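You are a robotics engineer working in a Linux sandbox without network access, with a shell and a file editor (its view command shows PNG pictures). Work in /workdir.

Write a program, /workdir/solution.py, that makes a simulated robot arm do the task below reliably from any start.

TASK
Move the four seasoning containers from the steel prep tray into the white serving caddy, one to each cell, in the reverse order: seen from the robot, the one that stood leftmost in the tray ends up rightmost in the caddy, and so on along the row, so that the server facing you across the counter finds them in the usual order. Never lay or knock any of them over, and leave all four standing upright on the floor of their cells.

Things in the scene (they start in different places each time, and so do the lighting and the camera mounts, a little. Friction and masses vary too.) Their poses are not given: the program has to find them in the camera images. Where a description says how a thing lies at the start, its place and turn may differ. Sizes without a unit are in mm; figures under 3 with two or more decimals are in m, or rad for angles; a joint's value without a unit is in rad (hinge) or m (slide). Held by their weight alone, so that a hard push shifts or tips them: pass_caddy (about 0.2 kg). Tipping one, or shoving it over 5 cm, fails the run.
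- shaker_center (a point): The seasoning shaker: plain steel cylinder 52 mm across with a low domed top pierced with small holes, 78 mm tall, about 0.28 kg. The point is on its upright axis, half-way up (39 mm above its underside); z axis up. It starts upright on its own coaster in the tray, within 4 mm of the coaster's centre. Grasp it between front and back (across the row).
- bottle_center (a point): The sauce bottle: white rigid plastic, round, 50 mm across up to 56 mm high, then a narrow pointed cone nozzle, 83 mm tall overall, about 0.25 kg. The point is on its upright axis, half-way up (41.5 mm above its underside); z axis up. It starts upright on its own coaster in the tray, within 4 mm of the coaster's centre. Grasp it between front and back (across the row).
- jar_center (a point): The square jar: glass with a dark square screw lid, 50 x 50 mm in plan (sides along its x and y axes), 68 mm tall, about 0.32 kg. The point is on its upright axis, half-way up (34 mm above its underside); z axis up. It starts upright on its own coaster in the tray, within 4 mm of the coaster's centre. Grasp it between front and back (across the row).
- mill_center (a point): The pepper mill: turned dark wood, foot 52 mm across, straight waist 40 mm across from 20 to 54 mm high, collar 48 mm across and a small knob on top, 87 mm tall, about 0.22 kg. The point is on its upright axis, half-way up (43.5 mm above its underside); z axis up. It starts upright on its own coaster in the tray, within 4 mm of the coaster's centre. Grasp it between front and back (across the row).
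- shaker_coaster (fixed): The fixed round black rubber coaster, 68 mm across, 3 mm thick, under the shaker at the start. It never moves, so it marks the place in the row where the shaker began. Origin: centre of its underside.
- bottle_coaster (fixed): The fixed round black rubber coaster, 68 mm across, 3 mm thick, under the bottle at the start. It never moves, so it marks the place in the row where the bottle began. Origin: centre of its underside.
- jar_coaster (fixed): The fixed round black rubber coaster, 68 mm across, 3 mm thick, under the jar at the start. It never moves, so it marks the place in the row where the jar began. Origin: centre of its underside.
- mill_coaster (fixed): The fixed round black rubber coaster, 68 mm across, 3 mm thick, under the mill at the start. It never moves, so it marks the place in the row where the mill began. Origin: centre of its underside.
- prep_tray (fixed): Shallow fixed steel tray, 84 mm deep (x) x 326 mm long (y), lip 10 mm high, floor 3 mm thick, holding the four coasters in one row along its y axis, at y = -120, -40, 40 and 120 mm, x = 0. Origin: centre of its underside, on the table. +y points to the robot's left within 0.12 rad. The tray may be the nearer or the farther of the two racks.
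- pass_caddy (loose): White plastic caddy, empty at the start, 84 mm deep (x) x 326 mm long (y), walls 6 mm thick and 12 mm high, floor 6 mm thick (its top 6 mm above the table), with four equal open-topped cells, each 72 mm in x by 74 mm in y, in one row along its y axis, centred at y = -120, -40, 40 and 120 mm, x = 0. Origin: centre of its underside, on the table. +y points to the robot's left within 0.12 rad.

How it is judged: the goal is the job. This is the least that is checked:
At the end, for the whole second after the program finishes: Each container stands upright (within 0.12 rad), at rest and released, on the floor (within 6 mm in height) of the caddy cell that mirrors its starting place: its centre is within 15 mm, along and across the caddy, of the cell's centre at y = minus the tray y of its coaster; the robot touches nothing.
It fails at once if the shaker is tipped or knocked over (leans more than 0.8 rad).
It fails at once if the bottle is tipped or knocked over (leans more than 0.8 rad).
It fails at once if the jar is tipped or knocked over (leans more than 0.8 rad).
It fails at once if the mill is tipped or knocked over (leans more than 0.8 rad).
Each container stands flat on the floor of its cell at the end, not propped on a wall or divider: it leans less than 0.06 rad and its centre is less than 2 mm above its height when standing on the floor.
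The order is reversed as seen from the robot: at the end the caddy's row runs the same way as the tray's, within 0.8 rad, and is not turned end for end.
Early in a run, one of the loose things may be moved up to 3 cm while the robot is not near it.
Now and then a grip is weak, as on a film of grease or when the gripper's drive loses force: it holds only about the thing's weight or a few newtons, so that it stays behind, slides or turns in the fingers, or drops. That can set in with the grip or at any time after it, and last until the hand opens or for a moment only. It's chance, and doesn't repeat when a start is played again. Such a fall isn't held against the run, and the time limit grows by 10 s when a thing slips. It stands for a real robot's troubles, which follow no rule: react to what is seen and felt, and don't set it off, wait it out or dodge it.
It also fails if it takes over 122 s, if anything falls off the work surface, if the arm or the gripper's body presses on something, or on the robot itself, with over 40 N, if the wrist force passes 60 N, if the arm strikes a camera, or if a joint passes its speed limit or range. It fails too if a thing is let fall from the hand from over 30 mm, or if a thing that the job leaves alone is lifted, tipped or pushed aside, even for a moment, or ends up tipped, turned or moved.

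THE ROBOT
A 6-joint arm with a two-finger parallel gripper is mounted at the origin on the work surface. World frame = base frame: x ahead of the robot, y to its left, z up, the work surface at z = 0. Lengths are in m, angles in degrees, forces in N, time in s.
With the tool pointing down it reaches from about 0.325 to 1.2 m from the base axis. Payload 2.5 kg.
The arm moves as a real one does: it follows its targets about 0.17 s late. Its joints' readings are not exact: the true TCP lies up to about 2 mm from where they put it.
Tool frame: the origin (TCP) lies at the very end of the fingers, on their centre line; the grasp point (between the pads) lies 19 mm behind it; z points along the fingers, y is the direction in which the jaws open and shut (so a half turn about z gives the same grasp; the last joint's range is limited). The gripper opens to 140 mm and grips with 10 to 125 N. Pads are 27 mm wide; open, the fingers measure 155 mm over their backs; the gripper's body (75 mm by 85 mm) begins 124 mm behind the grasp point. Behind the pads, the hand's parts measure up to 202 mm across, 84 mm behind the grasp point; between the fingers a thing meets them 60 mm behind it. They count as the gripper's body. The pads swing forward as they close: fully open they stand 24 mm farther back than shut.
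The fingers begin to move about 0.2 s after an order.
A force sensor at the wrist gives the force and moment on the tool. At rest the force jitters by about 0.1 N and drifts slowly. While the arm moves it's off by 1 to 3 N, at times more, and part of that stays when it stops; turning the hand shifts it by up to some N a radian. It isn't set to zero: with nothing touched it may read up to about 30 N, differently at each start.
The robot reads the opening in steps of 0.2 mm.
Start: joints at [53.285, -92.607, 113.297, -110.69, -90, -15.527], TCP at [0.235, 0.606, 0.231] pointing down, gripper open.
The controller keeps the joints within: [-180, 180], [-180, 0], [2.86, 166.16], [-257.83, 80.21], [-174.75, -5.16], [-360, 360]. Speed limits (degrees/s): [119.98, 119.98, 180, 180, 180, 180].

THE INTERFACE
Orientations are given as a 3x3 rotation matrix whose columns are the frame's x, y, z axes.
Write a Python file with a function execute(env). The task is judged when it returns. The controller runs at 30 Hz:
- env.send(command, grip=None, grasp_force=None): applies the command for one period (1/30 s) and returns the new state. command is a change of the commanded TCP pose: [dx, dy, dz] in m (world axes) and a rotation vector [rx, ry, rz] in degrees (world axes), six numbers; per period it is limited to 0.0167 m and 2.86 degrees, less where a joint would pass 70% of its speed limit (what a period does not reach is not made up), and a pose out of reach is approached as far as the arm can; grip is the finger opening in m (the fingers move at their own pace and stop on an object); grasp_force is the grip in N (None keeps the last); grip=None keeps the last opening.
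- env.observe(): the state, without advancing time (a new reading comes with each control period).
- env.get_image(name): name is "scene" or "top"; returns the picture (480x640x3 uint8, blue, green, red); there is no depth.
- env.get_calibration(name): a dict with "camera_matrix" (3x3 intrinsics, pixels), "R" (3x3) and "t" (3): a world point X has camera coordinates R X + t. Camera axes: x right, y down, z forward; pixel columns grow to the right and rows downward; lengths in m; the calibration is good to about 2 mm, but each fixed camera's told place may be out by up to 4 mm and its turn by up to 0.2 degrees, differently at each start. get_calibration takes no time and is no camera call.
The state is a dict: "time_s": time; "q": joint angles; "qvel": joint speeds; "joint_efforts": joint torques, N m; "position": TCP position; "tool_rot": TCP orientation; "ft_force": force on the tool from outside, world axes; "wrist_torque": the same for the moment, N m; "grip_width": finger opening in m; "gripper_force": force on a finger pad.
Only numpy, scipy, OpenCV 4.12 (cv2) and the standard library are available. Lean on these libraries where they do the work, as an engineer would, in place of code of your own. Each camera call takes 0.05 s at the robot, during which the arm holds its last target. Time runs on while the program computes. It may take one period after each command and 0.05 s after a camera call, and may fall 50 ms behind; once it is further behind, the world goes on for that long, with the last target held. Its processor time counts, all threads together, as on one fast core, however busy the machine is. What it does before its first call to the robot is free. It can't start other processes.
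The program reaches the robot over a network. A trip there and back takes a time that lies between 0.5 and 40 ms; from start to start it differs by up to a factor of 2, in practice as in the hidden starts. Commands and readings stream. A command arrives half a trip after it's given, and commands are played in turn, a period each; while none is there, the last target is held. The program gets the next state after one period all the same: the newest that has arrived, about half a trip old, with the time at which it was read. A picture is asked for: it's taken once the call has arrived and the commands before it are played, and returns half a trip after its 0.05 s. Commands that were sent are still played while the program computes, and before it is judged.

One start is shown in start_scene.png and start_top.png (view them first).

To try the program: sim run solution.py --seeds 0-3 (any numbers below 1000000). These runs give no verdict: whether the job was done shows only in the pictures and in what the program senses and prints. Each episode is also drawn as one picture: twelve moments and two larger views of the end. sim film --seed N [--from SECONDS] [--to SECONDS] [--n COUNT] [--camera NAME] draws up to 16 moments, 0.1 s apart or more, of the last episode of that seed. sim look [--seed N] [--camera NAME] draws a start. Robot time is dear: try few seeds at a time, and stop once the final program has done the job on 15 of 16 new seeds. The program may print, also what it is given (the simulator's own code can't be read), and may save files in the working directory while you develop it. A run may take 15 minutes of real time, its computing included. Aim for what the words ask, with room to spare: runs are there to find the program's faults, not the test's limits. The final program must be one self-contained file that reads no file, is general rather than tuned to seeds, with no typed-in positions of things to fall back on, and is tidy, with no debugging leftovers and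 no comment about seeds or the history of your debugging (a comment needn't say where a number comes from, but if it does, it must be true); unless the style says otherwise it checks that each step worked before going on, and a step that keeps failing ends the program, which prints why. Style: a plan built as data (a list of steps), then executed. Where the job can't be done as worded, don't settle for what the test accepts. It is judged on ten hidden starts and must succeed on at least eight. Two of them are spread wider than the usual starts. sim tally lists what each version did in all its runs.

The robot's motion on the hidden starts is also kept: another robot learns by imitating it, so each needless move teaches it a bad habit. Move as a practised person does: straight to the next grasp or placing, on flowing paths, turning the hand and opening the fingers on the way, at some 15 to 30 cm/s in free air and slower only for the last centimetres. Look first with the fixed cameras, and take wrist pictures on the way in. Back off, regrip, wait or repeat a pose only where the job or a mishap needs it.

View /workdir/start_scene.png

View /workdir/start_top.png

```bash
cd /workdir; ls -la; sim --help; sim run --help; sim look --help; sim film --help; nproc; python3 -c "import matplotlib"
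```

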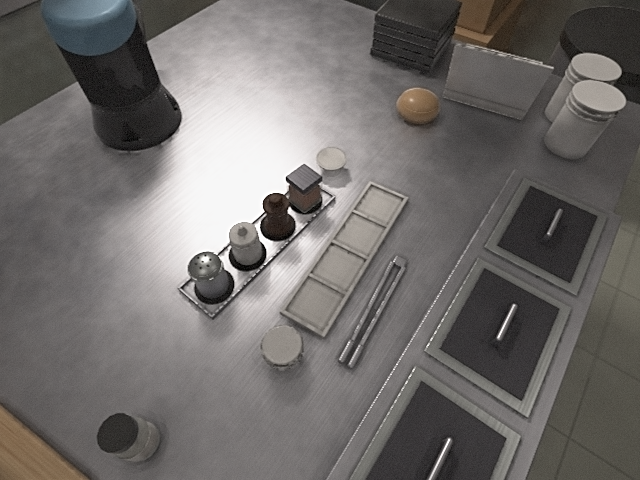

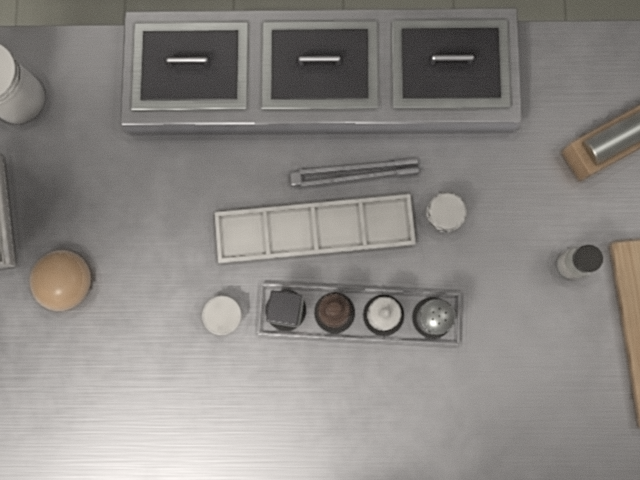

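```text
total 816
drwxr-xr-x  3 agent agent   4096 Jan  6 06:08 .
drwxr-xr-x 23 root  root    4096 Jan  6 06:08 ..
drwxr-xr-x  2 agent agent   4096 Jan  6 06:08 pics
-rw-r--r--  1 agent agent 447083 Jan  1  1970 start_scene.png
-rw-r--r--  1 agent agent 368694 Jan  1  1970 start_top.png
usage: sim [-h] {run,look,film,tally} ...

positional arguments:
  {run,look,film,tally}

options:
  -h, --help            show this help message and exit
usage: sim run [-h] [--seeds SEEDS] [--film] program

positional arguments:
  program

options:
  -h, --help     show this help message and exit
  --seeds SEEDS
  --film
usage: sim look [-h] [--seed SEED] [--camera CAMERA]

options:
  -h, --help       show this help message and exit
  --seed SEED
  --camera CAMERA
usage: sim film [-h] [--seed SEED] [--from START] [--to STOP] [--n N]
                [--camera CAMERA]

options:
  -h, --help       show this help message and exit
  --seed SEED
  --from START
  --to STOP
  --n N
  --camera CAMERA
4
Traceback (most recent call last):
  File "<string>", line 1, in <module>
    import matplotlib
ModuleNotFoundError: No module named 'matplotlib'
```

```bash
cd /workdir; mkdir -p data; cat > probe.py <<'E'
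import numpy as np, cv2, pickle, os, glob, time
def execute(env):
    d={}
    for c in ("top","scene"):
        d[c]=env.get_image(c); d[c+"_cal"]=env.get_calibration(c)
    d["top2"]=env.get_image("top")
    d["state"]=env.observe()
    n=len(glob.glob("/workdir/data/p*.pkl"))
    pickle.dump(d,open("/workdir/data/p%02d.pkl"%n,"wb"))
    print(n,d["top_cal"],d["scene_cal"],d["state"])
E
time sim run probe.py --seeds 0-3; ls data pics
```

```text
seed 0: ran (1.47 s)
  peaks (forces smoothed over 0.04 s; joint_speed as a share of its limit): {'wrist_N': 0.03, 'joint_speed': 0.0}
  printed:
    3 {'camera_matrix': array([[731.05065459,   0.        , 318.88806683],
           [  0.        , 731.05065459, 244.22275965],
           [  0.        ,   0.        ,   1.        ]]), 'R': array([[-0.00589262, -0.9999807 ,  0.00197102],
           [-0.98757921,  0.00551004, -0.15702528],
           [ 0.15701139, -0.00287183, -0.98759262]]), 't': array([-0.04089173,  0.54451263,  1.11555529])} {'camera_matrix': array([[397.54957995,   0.        , 319.00231818],
           [  0.        , 397.54957995, 234.26601549],
           [  0.        ,   0.        ,   1.        ]]), 'R': array([[ 7.88090182e-01,  6.15559407e-01,  6.93563273e-04],
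           [ 5.15802790e-01, -6.59757732e-01, -5.46504544e-01],
           [-3.35948430e-01,  4.31052607e-01, -8.37455851e-01]]), 't': array([-0.3993835 , -0.26531589,  0.92642088])} {'time_s': 0.175, 'q': array([  53.2846911 ,  -92.60800012,  113.29768464, -110.6901507 ,
            -89.99814376,  -15.52539505]), 'qvel': array([ 0.06544774, -0.00906688,  0.05704286,  0.0042811 , -0.01609084,
           -0.0131603 ]), 'joint_efforts': array([ 3.66017203e-03, -4.01405297e+01, -4.47049295e+01, -4.27323276e+00,
           -2.33919033e-02,  2.30302782e-02]), 'position': array([0.23492716, 0.60607089, 0.23121208]), 'tool_rot': array([[ 3.61460441e-01,  9.32387446e-01, -2.11060100e-05],
           [ 9.32387446e-01, -3.61460441e-01,  2.58907882e-05],
           [ 1.65112582e-05, -2.90374744e-05, -9.99999999e-01]]), 'ft_force': array([  3.90682965,   7.61326478, -12.66981401]), 'wrist_torque': array([ 0.17969401, -0.24107442, -0.07668234]), 'gripper_force': 0.0, 'grip_width': 0.13991900000000002}
seed 1: ran (1.48 s)
  peaks (forces smoothed over 0.04 s; joint_speed as a share of its limit): {'wrist_N': 0.03, 'joint_speed': 0.0}
  printed:
    2 {'camera_matrix': array([[731.05065459,   0.        , 318.88806683],
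           [  0.        , 731.05065459, 244.22275965],
           [  0.        ,   0.        ,   1.        ]]), 'R': array([[-0.02032967, -0.99979203, -0.001615  ],
           [-0.98617464,  0.02031843, -0.16445891],
           [ 0.16445753, -0.00175072, -0.98638261]]), 't': array([-0.02218419,  0.54136975,  1.1370836 ])} {'camera_matrix': array([[397.54957995,   0.        , 319.00231818],
           [  0.        , 397.54957995, 234.26601549],
           [  0.        ,   0.        ,   1.        ]]), 'R': array([[ 0.80953868,  0.58705133,  0.00422622],
           [ 0.47300085, -0.64796622, -0.59700081],
           [-0.34773167,  0.48529425, -0.8022295 ]]), 't': array([-0.41484604, -0.23457924,  0.91558266])} {'time_s': 0.1833, 'q': array([  53.28481686,  -92.60819589,  113.29660186, -110.68945178,
            -89.99932212,  -15.52714958]), 'qvel': array([-0.02227186, -0.04960841, -0.0694805 , -0.13048004,  0.12820106,
           -0.03453023]), 'joint_efforts': array([ 1.74990480e-02, -4.01489551e+01, -4.47069002e+01, -4.23553570e+00,
           -2.22048525e-02,  7.87532696e-03]), 'position': array([0.23493539, 0.60607183, 0.23122512]), 'tool_rot': array([[ 3.61429843e-01,  9.32399308e-01,  1.42800140e-06],
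           [ 9.32399307e-01, -3.61429843e-01,  2.17048637e-05],
           [ 2.07537222e-05, -6.51331795e-06, -1.00000000e+00]]), 'ft_force': array([ 1.18835996, -7.12711107, -3.23744801]), 'wrist_torque': array([-0.07793553,  0.02287158, -0.09484244]), 'gripper_force': 0.0, 'grip_width': 0.13991900000000002}
seed 2: ran (1.48 s)
  peaks (forces smoothed over 0.04 s; joint_speed as a share of its limit): {'wrist_N': 0.03, 'joint_speed': 0.0}
  printed:
    1 {'camera_matrix': array([[731.05065459,   0.        , 318.88806683],
           [  0.        , 731.05065459, 244.22275965],
           [  0.        ,   0.        ,   1.        ]]), 'R': array([[ 0.0123414 , -0.9995364 ,  0.02783308],
           [-0.98715223, -0.01661367, -0.1589165 ],
           [ 0.15930524, -0.02551424, -0.98689962]]), 't': array([-0.05196807,  0.54426589,  1.14226618])} {'camera_matrix': array([[397.54957995,   0.        , 319.00231818],
           [  0.        , 397.54957995, 234.26601549],
           [  0.        ,   0.        ,   1.        ]]), 'R': array([[ 0.77311593,  0.63408961, -0.01490363],
           [ 0.52669135, -0.65490782, -0.54193355],
           [-0.35339494,  0.41112784, -0.84028918]]), 't': array([-0.39094742, -0.28835674,  0.92830541])} {'time_s': 0.1833, 'q': array([  53.286049  ,  -92.60633425,  113.29733034, -110.68962945,
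            -89.99941748,  -15.52601707]), 'qvel': array([-0.01531136,  0.03496218,  0.10565618, -0.03968067, -0.01843987,
           -0.02980471]), 'joint_efforts': array([ 2.83636740e-03, -4.01683446e+01, -4.46912964e+01, -4.25700637e+00,
           -1.36417266e-02, -3.54811217e-02]), 'position': array([0.23492021, 0.606073  , 0.23119682]), 'tool_rot': array([[ 3.61428221e-01,  9.32399936e-01, -2.24095012e-05],
           [ 9.32399936e-01, -3.61428222e-01, -1.30428626e-05],
           [-2.02605904e-05, -1.61805588e-05, -1.00000000e+00]]), 'ft_force': array([ -0.33535272,  -2.85561276, -10.81388267]), 'wrist_torque': array([ 0.08627904,  0.14042998, -0.02801191]), 'gripper_force': 0.0, 'grip_width': 0.13991900000000002}
seed 3: ran (1.47 s)
  peaks (forces smoothed over 0.04 s; joint_speed as a share of its limit): {'wrist_N': 0.03, 'joint_speed': 0.0}
  printed:
    0 {'camera_matrix': array([[731.05065459,   0.        , 318.88806683],
           [  0.        , 731.05065459, 244.22275965],
           [  0.        ,   0.        ,   1.        ]]), 'R': array([[ 0.02316292, -0.99969746, -0.00827422],
           [-0.99112791, -0.0218793 , -0.13109825],
           [ 0.13087756,  0.01123743, -0.99133485]]), 't': array([-0.0284004 ,  0.52552021,  1.15570613])} {'camera_matrix': array([[397.54957995,   0.        , 319.00231818],
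           [  0.        , 397.54957995, 234.26601549],
           [  0.        ,   0.        ,   1.        ]]), 'R': array([[ 0.78167984,  0.62367212, -0.00311723],
           [ 0.51731735, -0.65115562, -0.55531893],
           [-0.34836674,  0.43246902, -0.83163163]]), 't': array([-0.39685949, -0.28122663,  0.93479744])} {'time_s': 0.1667, 'q': array([  53.28422424,  -92.6090681 ,  113.29591679, -110.69036244,
            -89.99894532,  -15.52727224]), 'qvel': array([ 0.02054884,  0.08255579, -0.07212467,  0.011525  , -0.05510799,
           -0.00444863]), 'joint_efforts': array([-1.88405089e-03, -4.01408485e+01, -4.47163642e+01, -4.29703267e+00,
           -1.51927242e-02,  4.35159250e-02]), 'position': array([0.23494675, 0.60608019, 0.23124438]), 'tool_rot': array([[ 3.61437490e-01,  9.32396343e-01,  2.19079657e-05],
           [ 9.32396341e-01, -3.61437490e-01,  6.01649433e-05],
           [ 6.40159332e-05, -1.31895899e-06, -9.99999998e-01]]), 'ft_force': array([ 3.50754166, -0.06894841,  0.26337477]), 'wrist_torque': array([ 0.00296604, -0.04563095, -0.02171465]), 'gripper_force': 0.0, 'grip_width': 0.13991900000000002}
4 run
data:
p00.pkl
p01.pkl
p02.pkl
p03.pkl

pics:

real	0m3.687s
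user	0m0.017s
sys	0m0.008s
```

```bash
cd /workdir; sed -i '/print(n/d' probe.py; sed -i 's|n=len(glob.*|n=int(abs(d["top_cal"]["t"][0])*1e7)|; s|p%02d.pkl"%n,"wb"))|p%07d.pkl"%n,"wb")); print(n)|' probe.py; rm data/*; sim run probe.py --seeds 0-23 | grep -v -e peaks -e printed | paste - - | tee map.txt
python3 - <<'E'
import re,os,pickle,cv2,numpy as np
for l in open('map.txt'):
    m=re.match(r'seed (\d+).*\s(\d+)$',l.strip())
    if m: os.rename('data/p%07d.pkl'%int(m[2]),'data/s%02d.pkl'%int(m[1]))
D=[pickle.load(open('data/s%02d.pkl'%i,'rb')) for i in range(24)]
for c in('top','scene'):
  for k in range(2):
    cv2.imwrite(f'm_{c}{k}.png',np.vstack([np.hstack([D[k*12+r*3+j][c] for j in range(3)]) for r in range(4)]))
E
```

View /workdir/m_top0.png

View /workdir/m_scene0.png

View /workdir/m_top1.png

```text
seed 0: ran (1.47 s)	    408917
seed 1: ran (1.48 s)	    221841
seed 2: ran (1.48 s)	    519680
seed 3: ran (1.47 s)	    284004
seed 4: ran (1.47 s)	    293093
seed 5: ran (1.48 s)	    338637
seed 6: ran (1.47 s)	    494827
seed 7: ran (1.47 s)	    335182
seed 8: ran (1.47 s)	    660883
seed 9: ran (1.47 s)	    231406
seed 10: ran (1.47 s)	    595769
seed 11: ran (1.47 s)	    180964
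seed 12: ran (1.48 s)	    440533
seed 13: ran (1.48 s)	    245085
seed 14: ran (1.48 s)	    529149
seed 15: ran (1.47 s)	    270292
seed 16: ran (1.47 s)	    129236
seed 17: ran (1.48 s)	    245177
seed 18: ran (1.47 s)	    328888
seed 19: ran (1.48 s)	    460957
seed 20: ran (1.48 s)	    527267
seed 21: ran (1.47 s)	    387532
seed 22: ran (1.47 s)	    176573
seed 23: ran (1.47 s)	    453519
24 run
```

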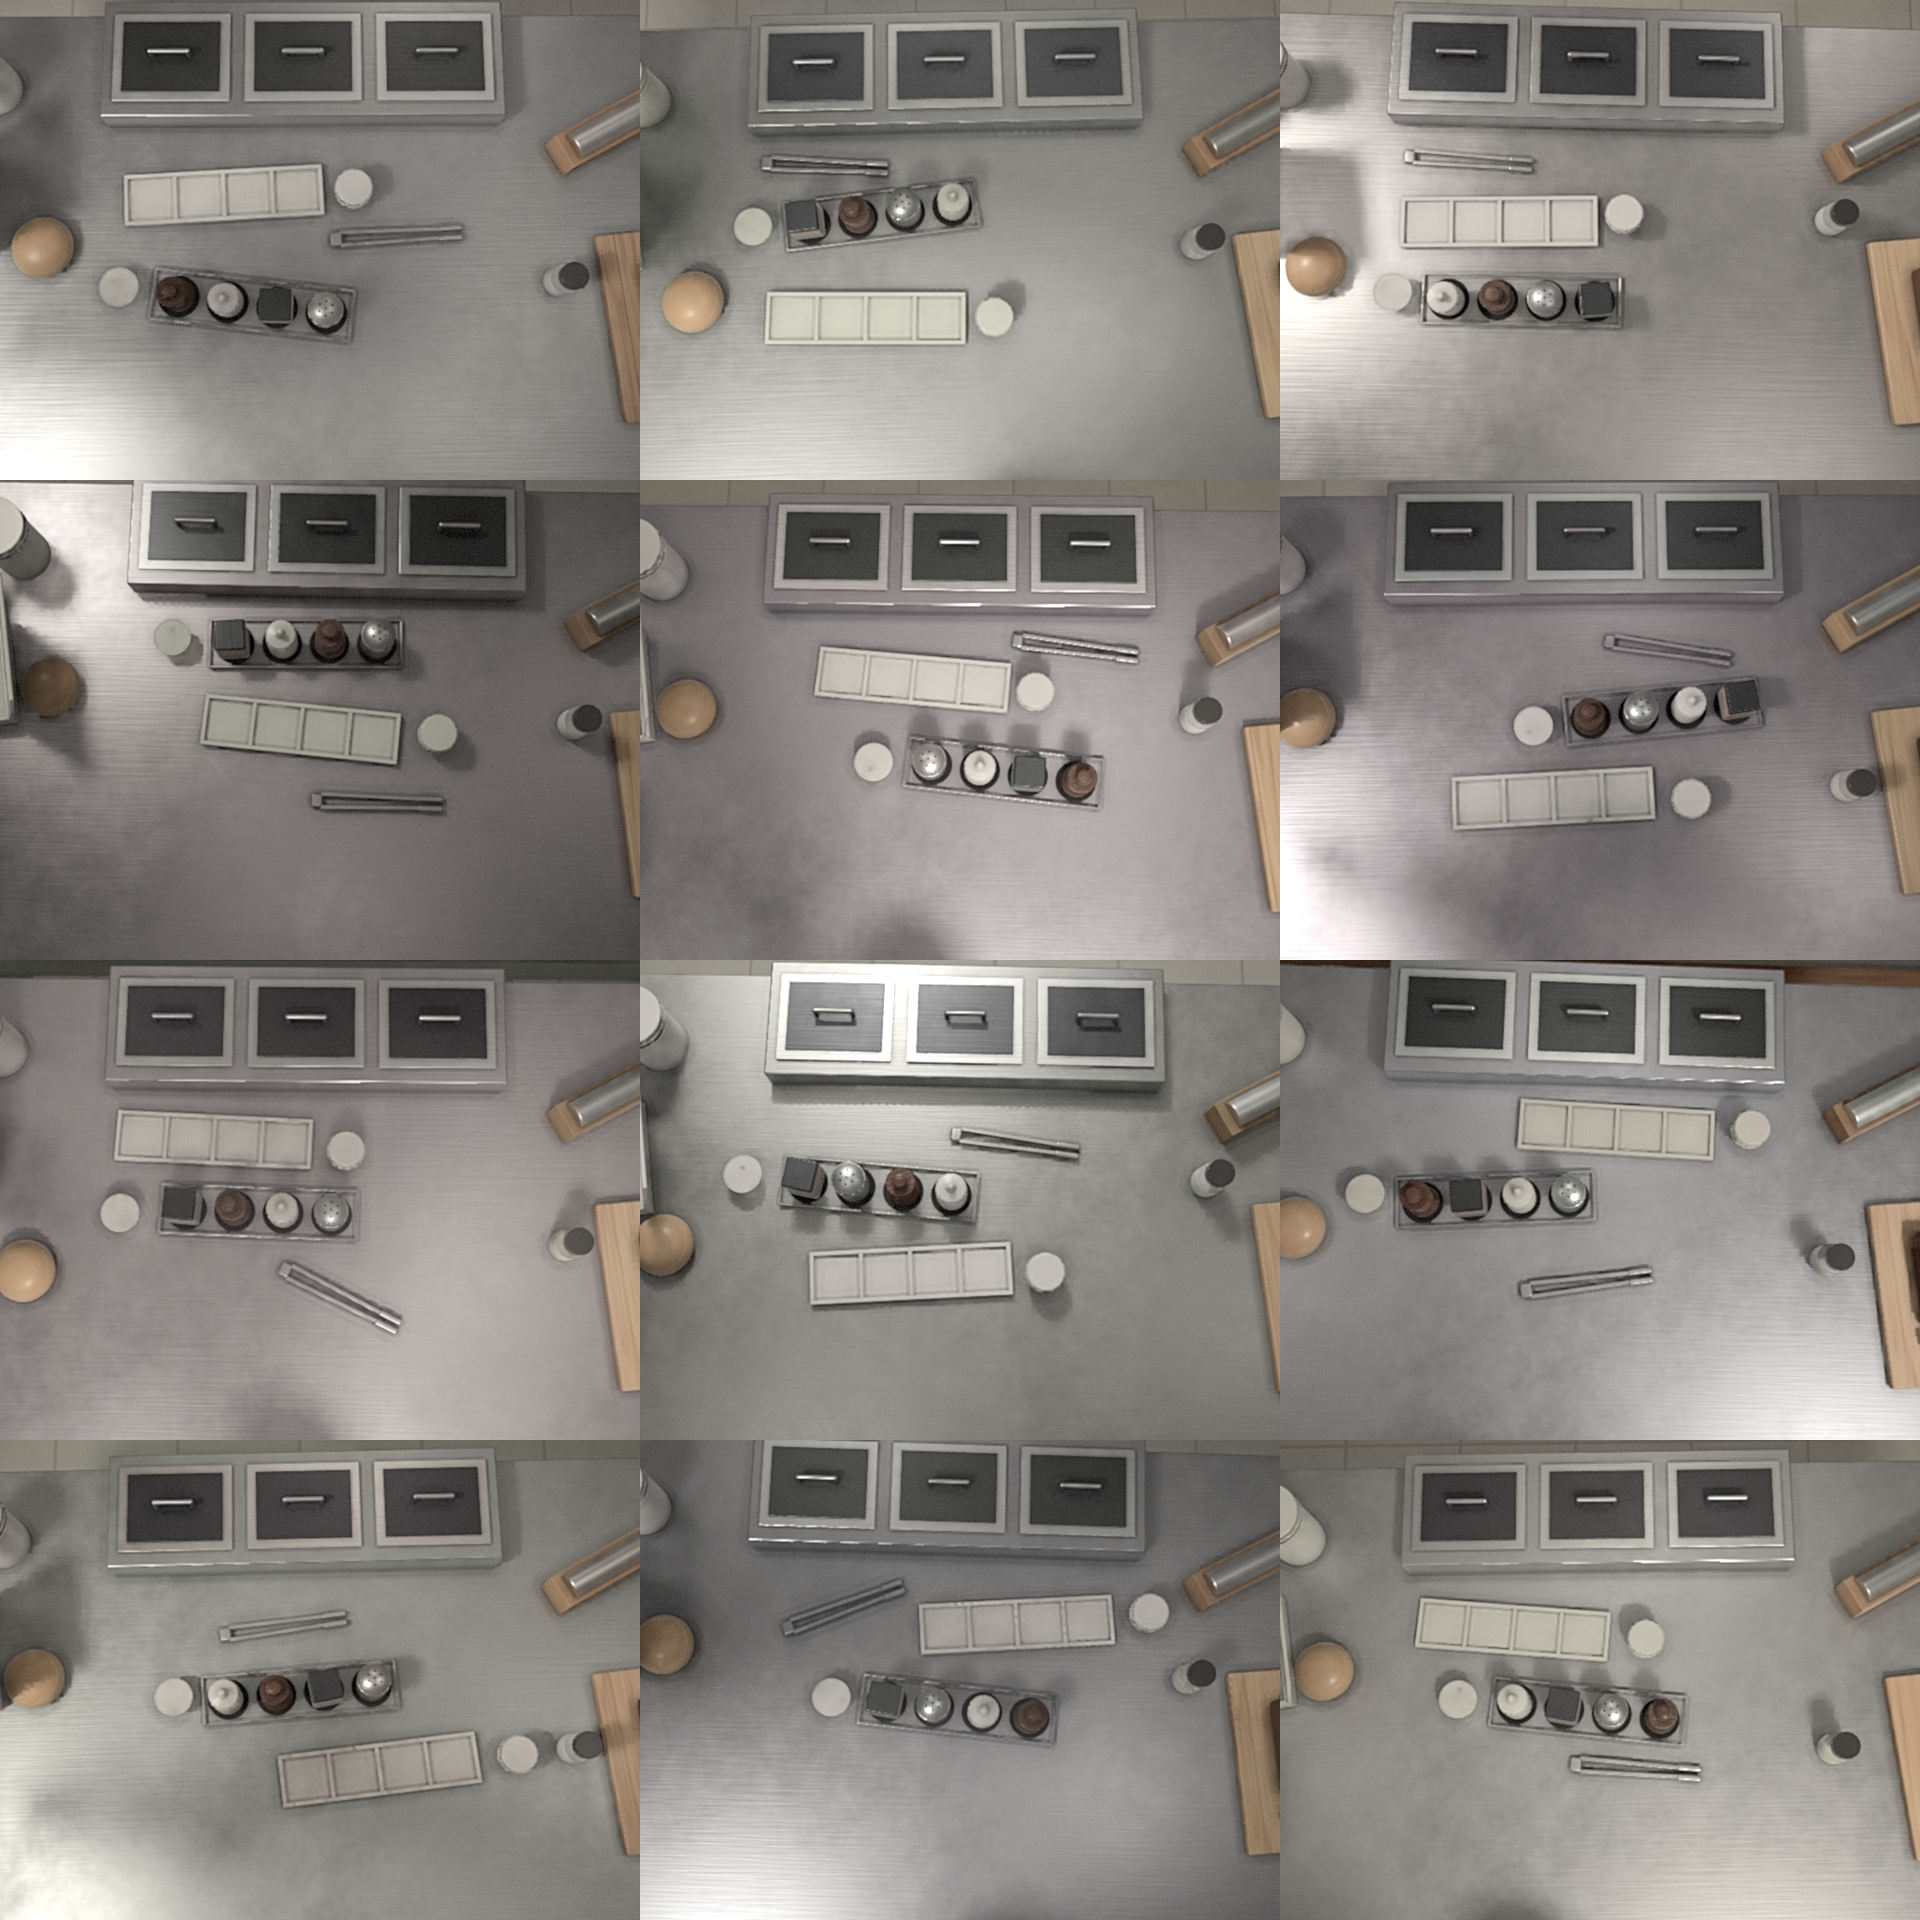

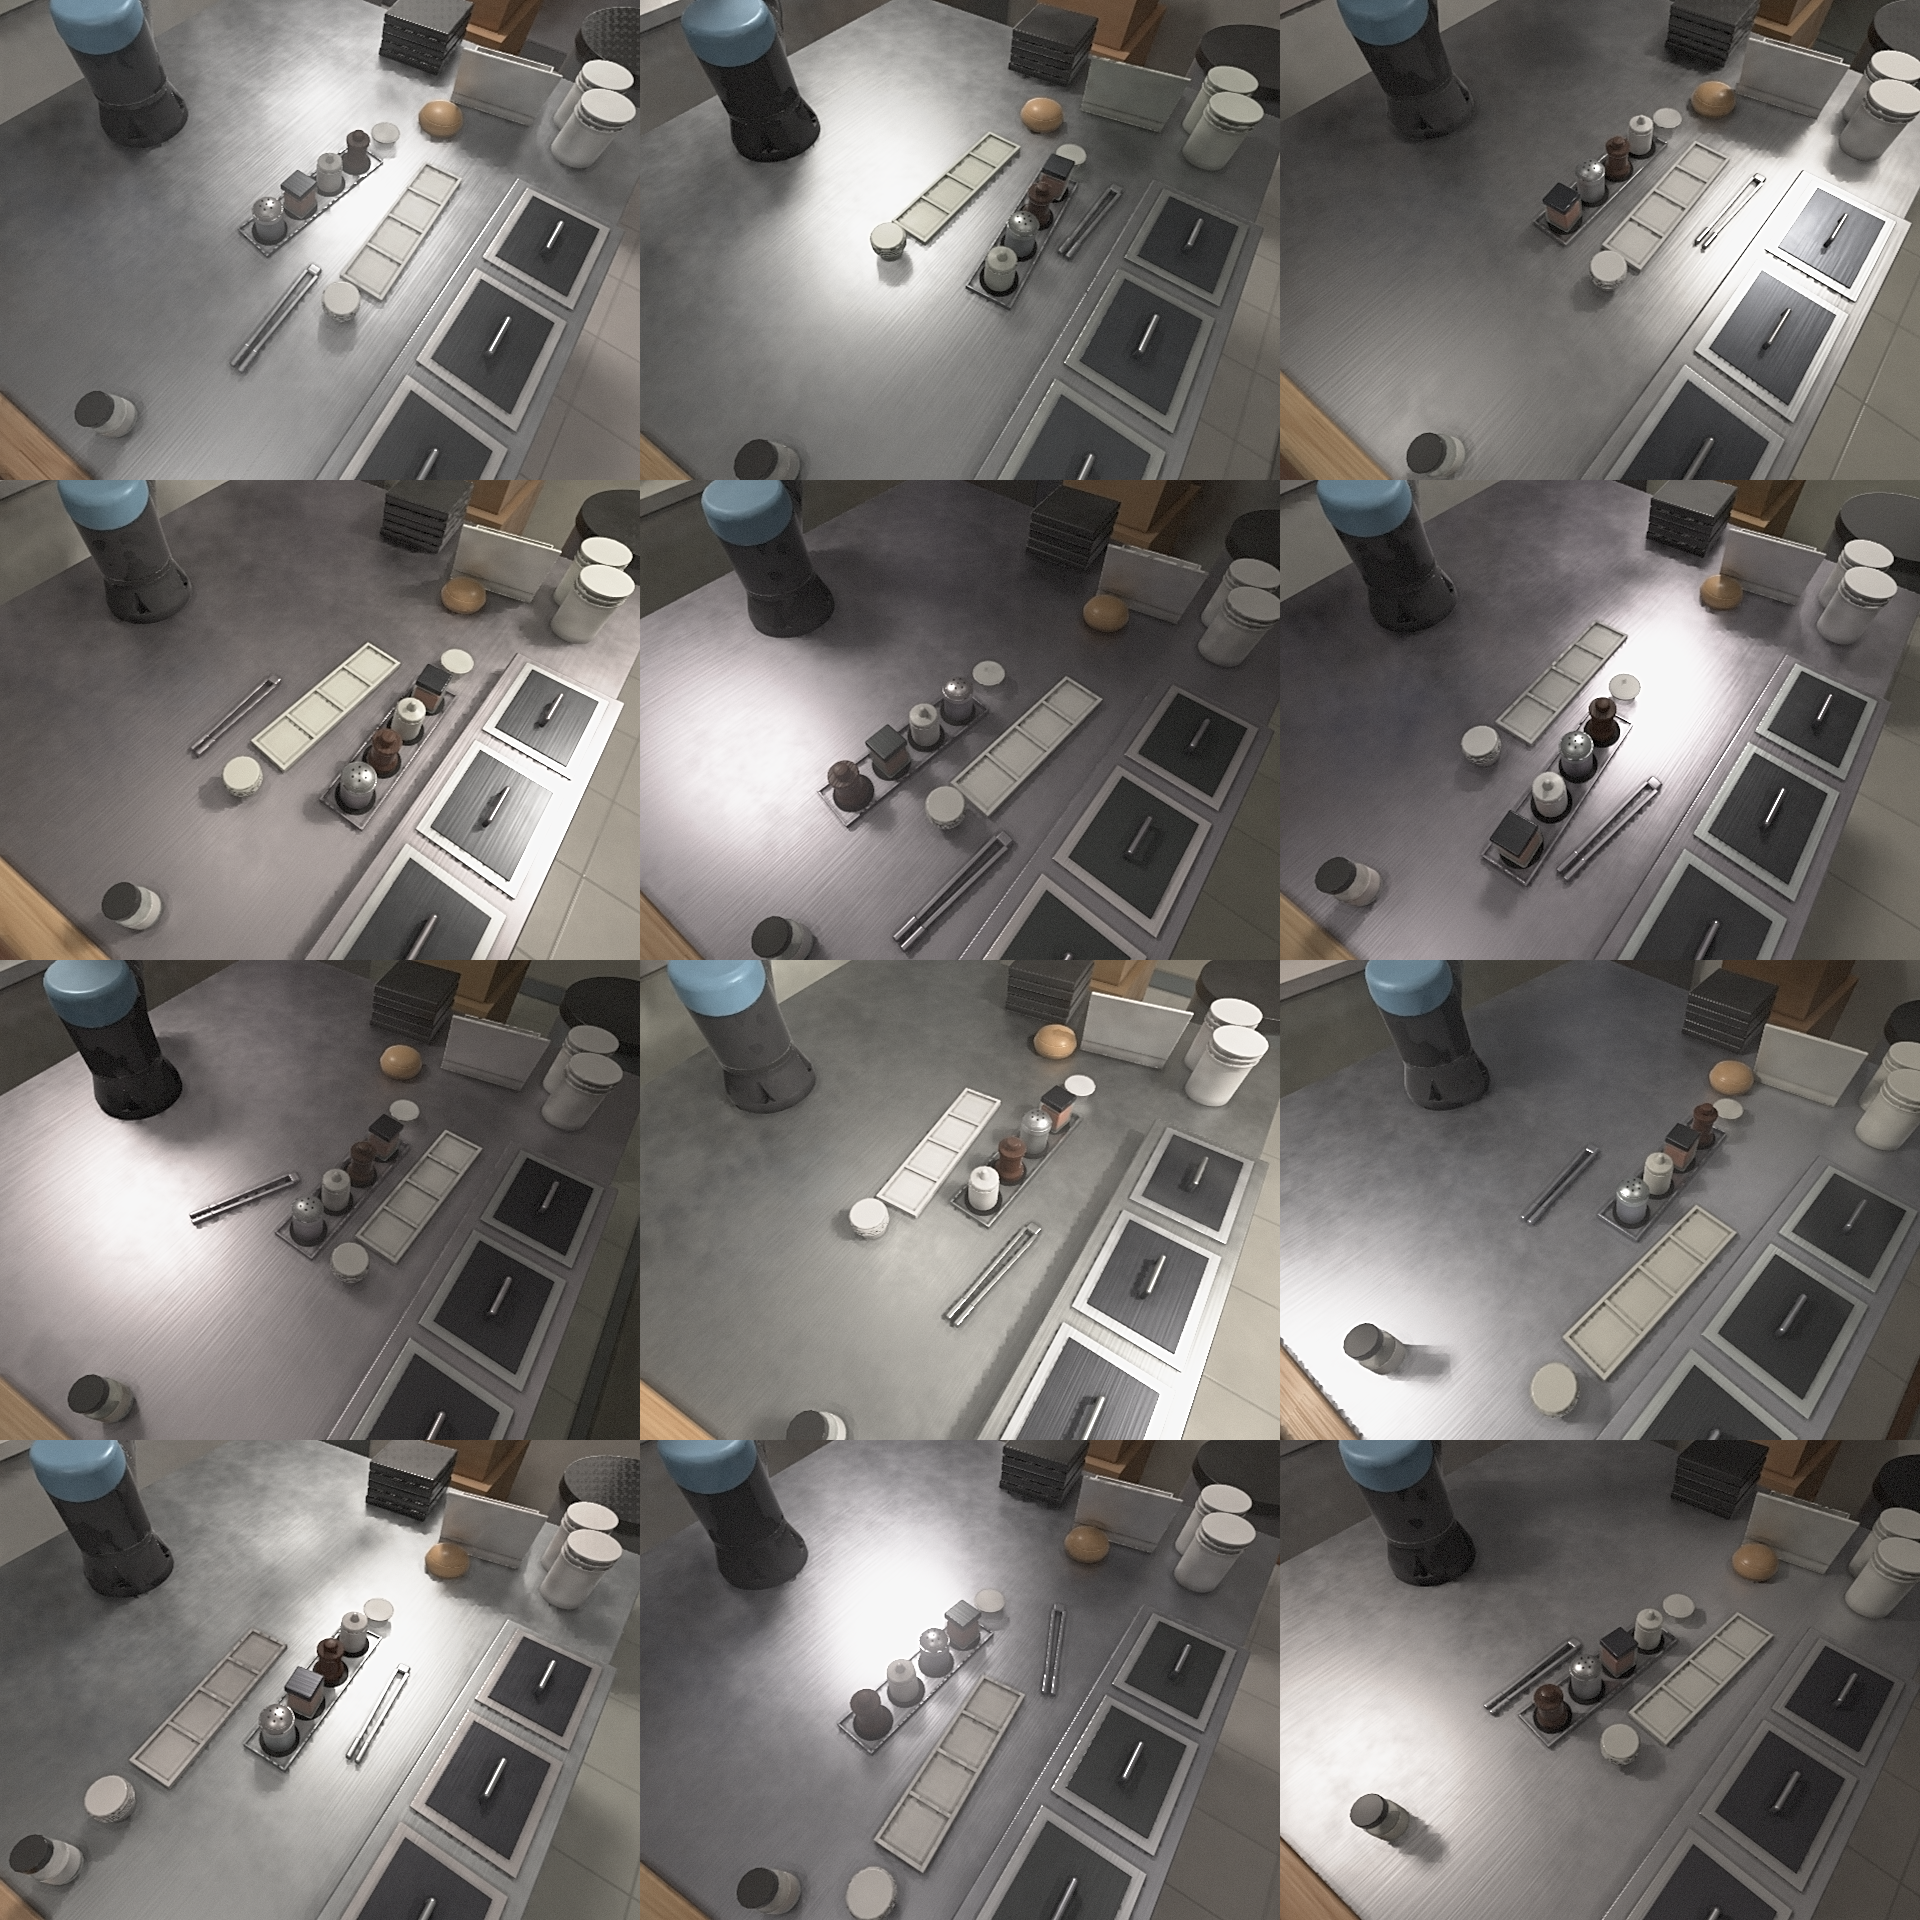

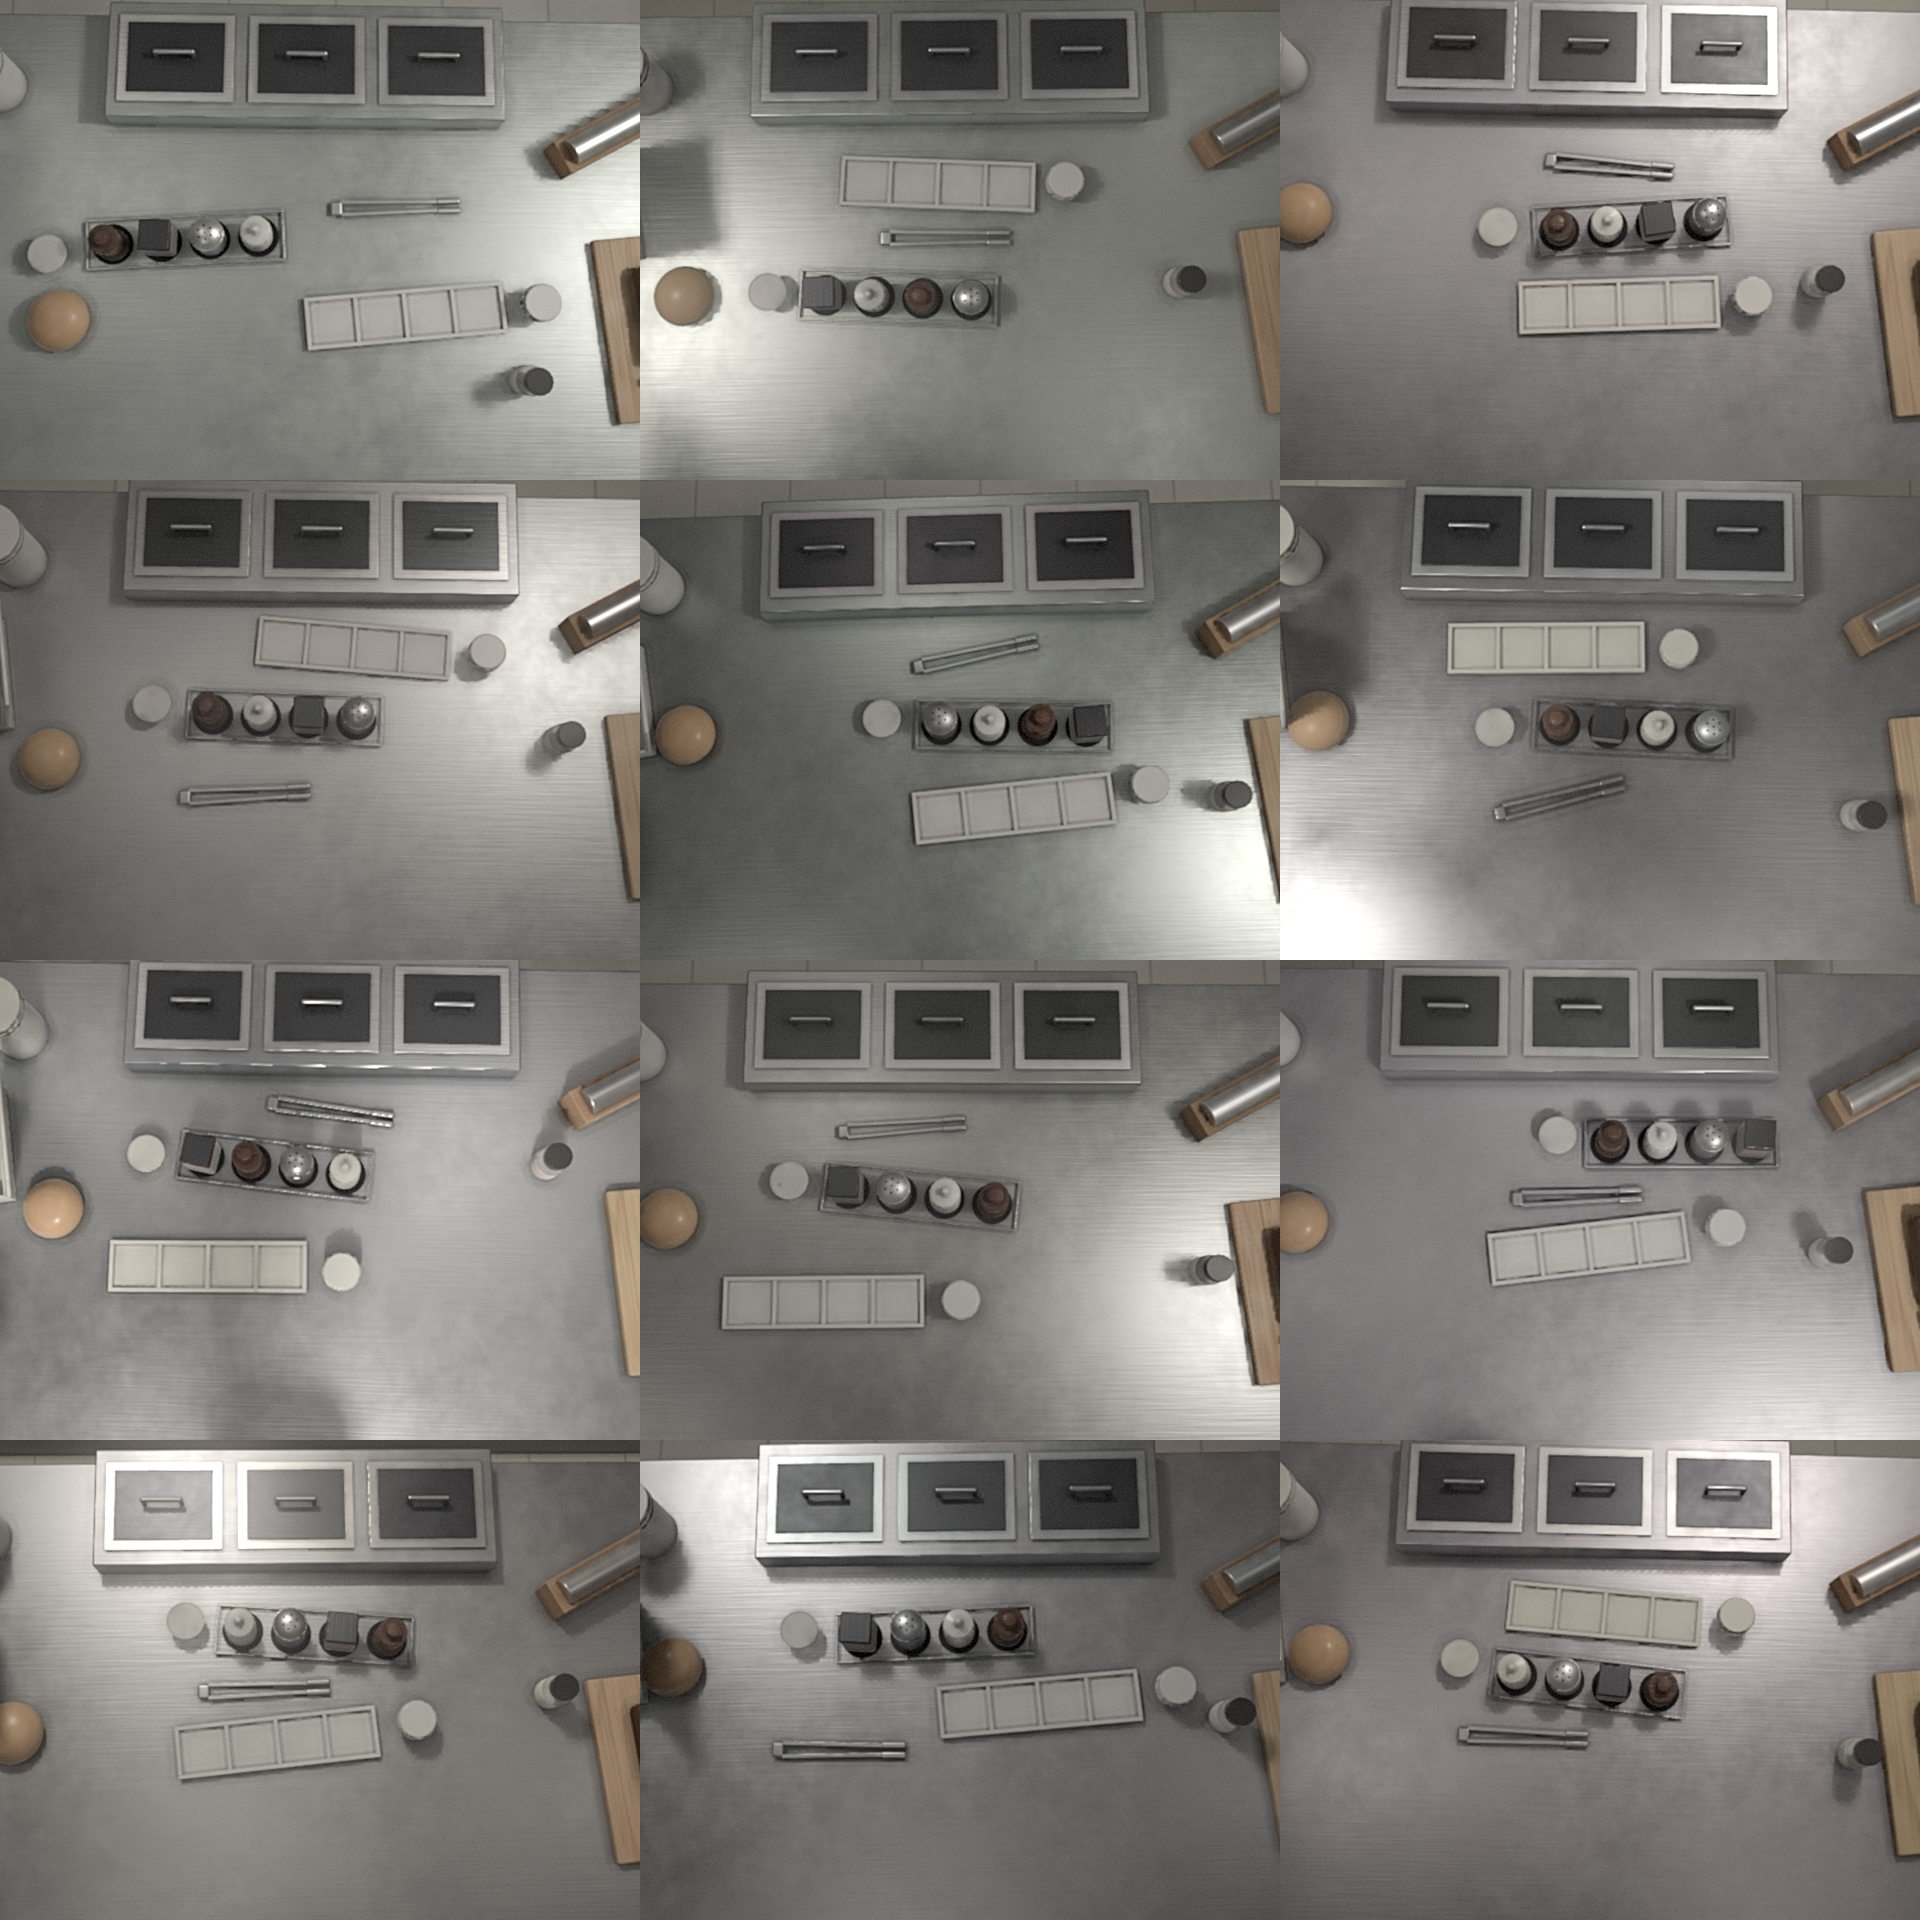

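```bash
cd /workdir; cat > util.py <<'E'
import pickle,cv2,numpy as np
def load(i): return pickle.load(open('/workdir/data/s%02d.pkl'%i,'rb'))
E
python3 - <<'E'
from util import *
rows=[]
for i,(tb,sb) in {0:((140,250),(230,110)),3:((195,120),(310,170)),10:((210,215),(190,140)),20:((290,130),(330,200))}.items():
    d=load(i)
    a=cv2.resize(d['top'][tb[1]:tb[1]+100,tb[0]:tb[0]+230],None,fx=4.5,fy=4.5,interpolation=cv2.INTER_CUBIC)
    b=cv2.resize(d['scene'][sb[1]:sb[1]+180,sb[0]:sb[0]+180],None,fx=2.5,fy=2.5,interpolation=cv2.INTER_CUBIC)
    rows.append(np.hstack([a,b]))
    for c in('top','scene'):
        C=d[c+'_cal'];print(c,-C['R'].T@C['t'])
cv2.imwrite('z.png',np.vstack(rows))
E
```

View /workdir/z.png

```text
top [ 0.36235351 -0.04068755  1.18729702]
scene [ 0.76283053 -0.32853608  0.63111724]
top [ 0.37025959 -0.02988096  1.21435156]
scene [ 0.78135281 -0.33988303  0.61999954]
top [ 0.38300971 -0.03687566  1.21867886]
scene [ 0.76636908 -0.32536396  0.61596569]
top [ 0.37860476 -0.01330991  1.21394438]
scene [ 0.77546982 -0.34418905  0.63287564]
```

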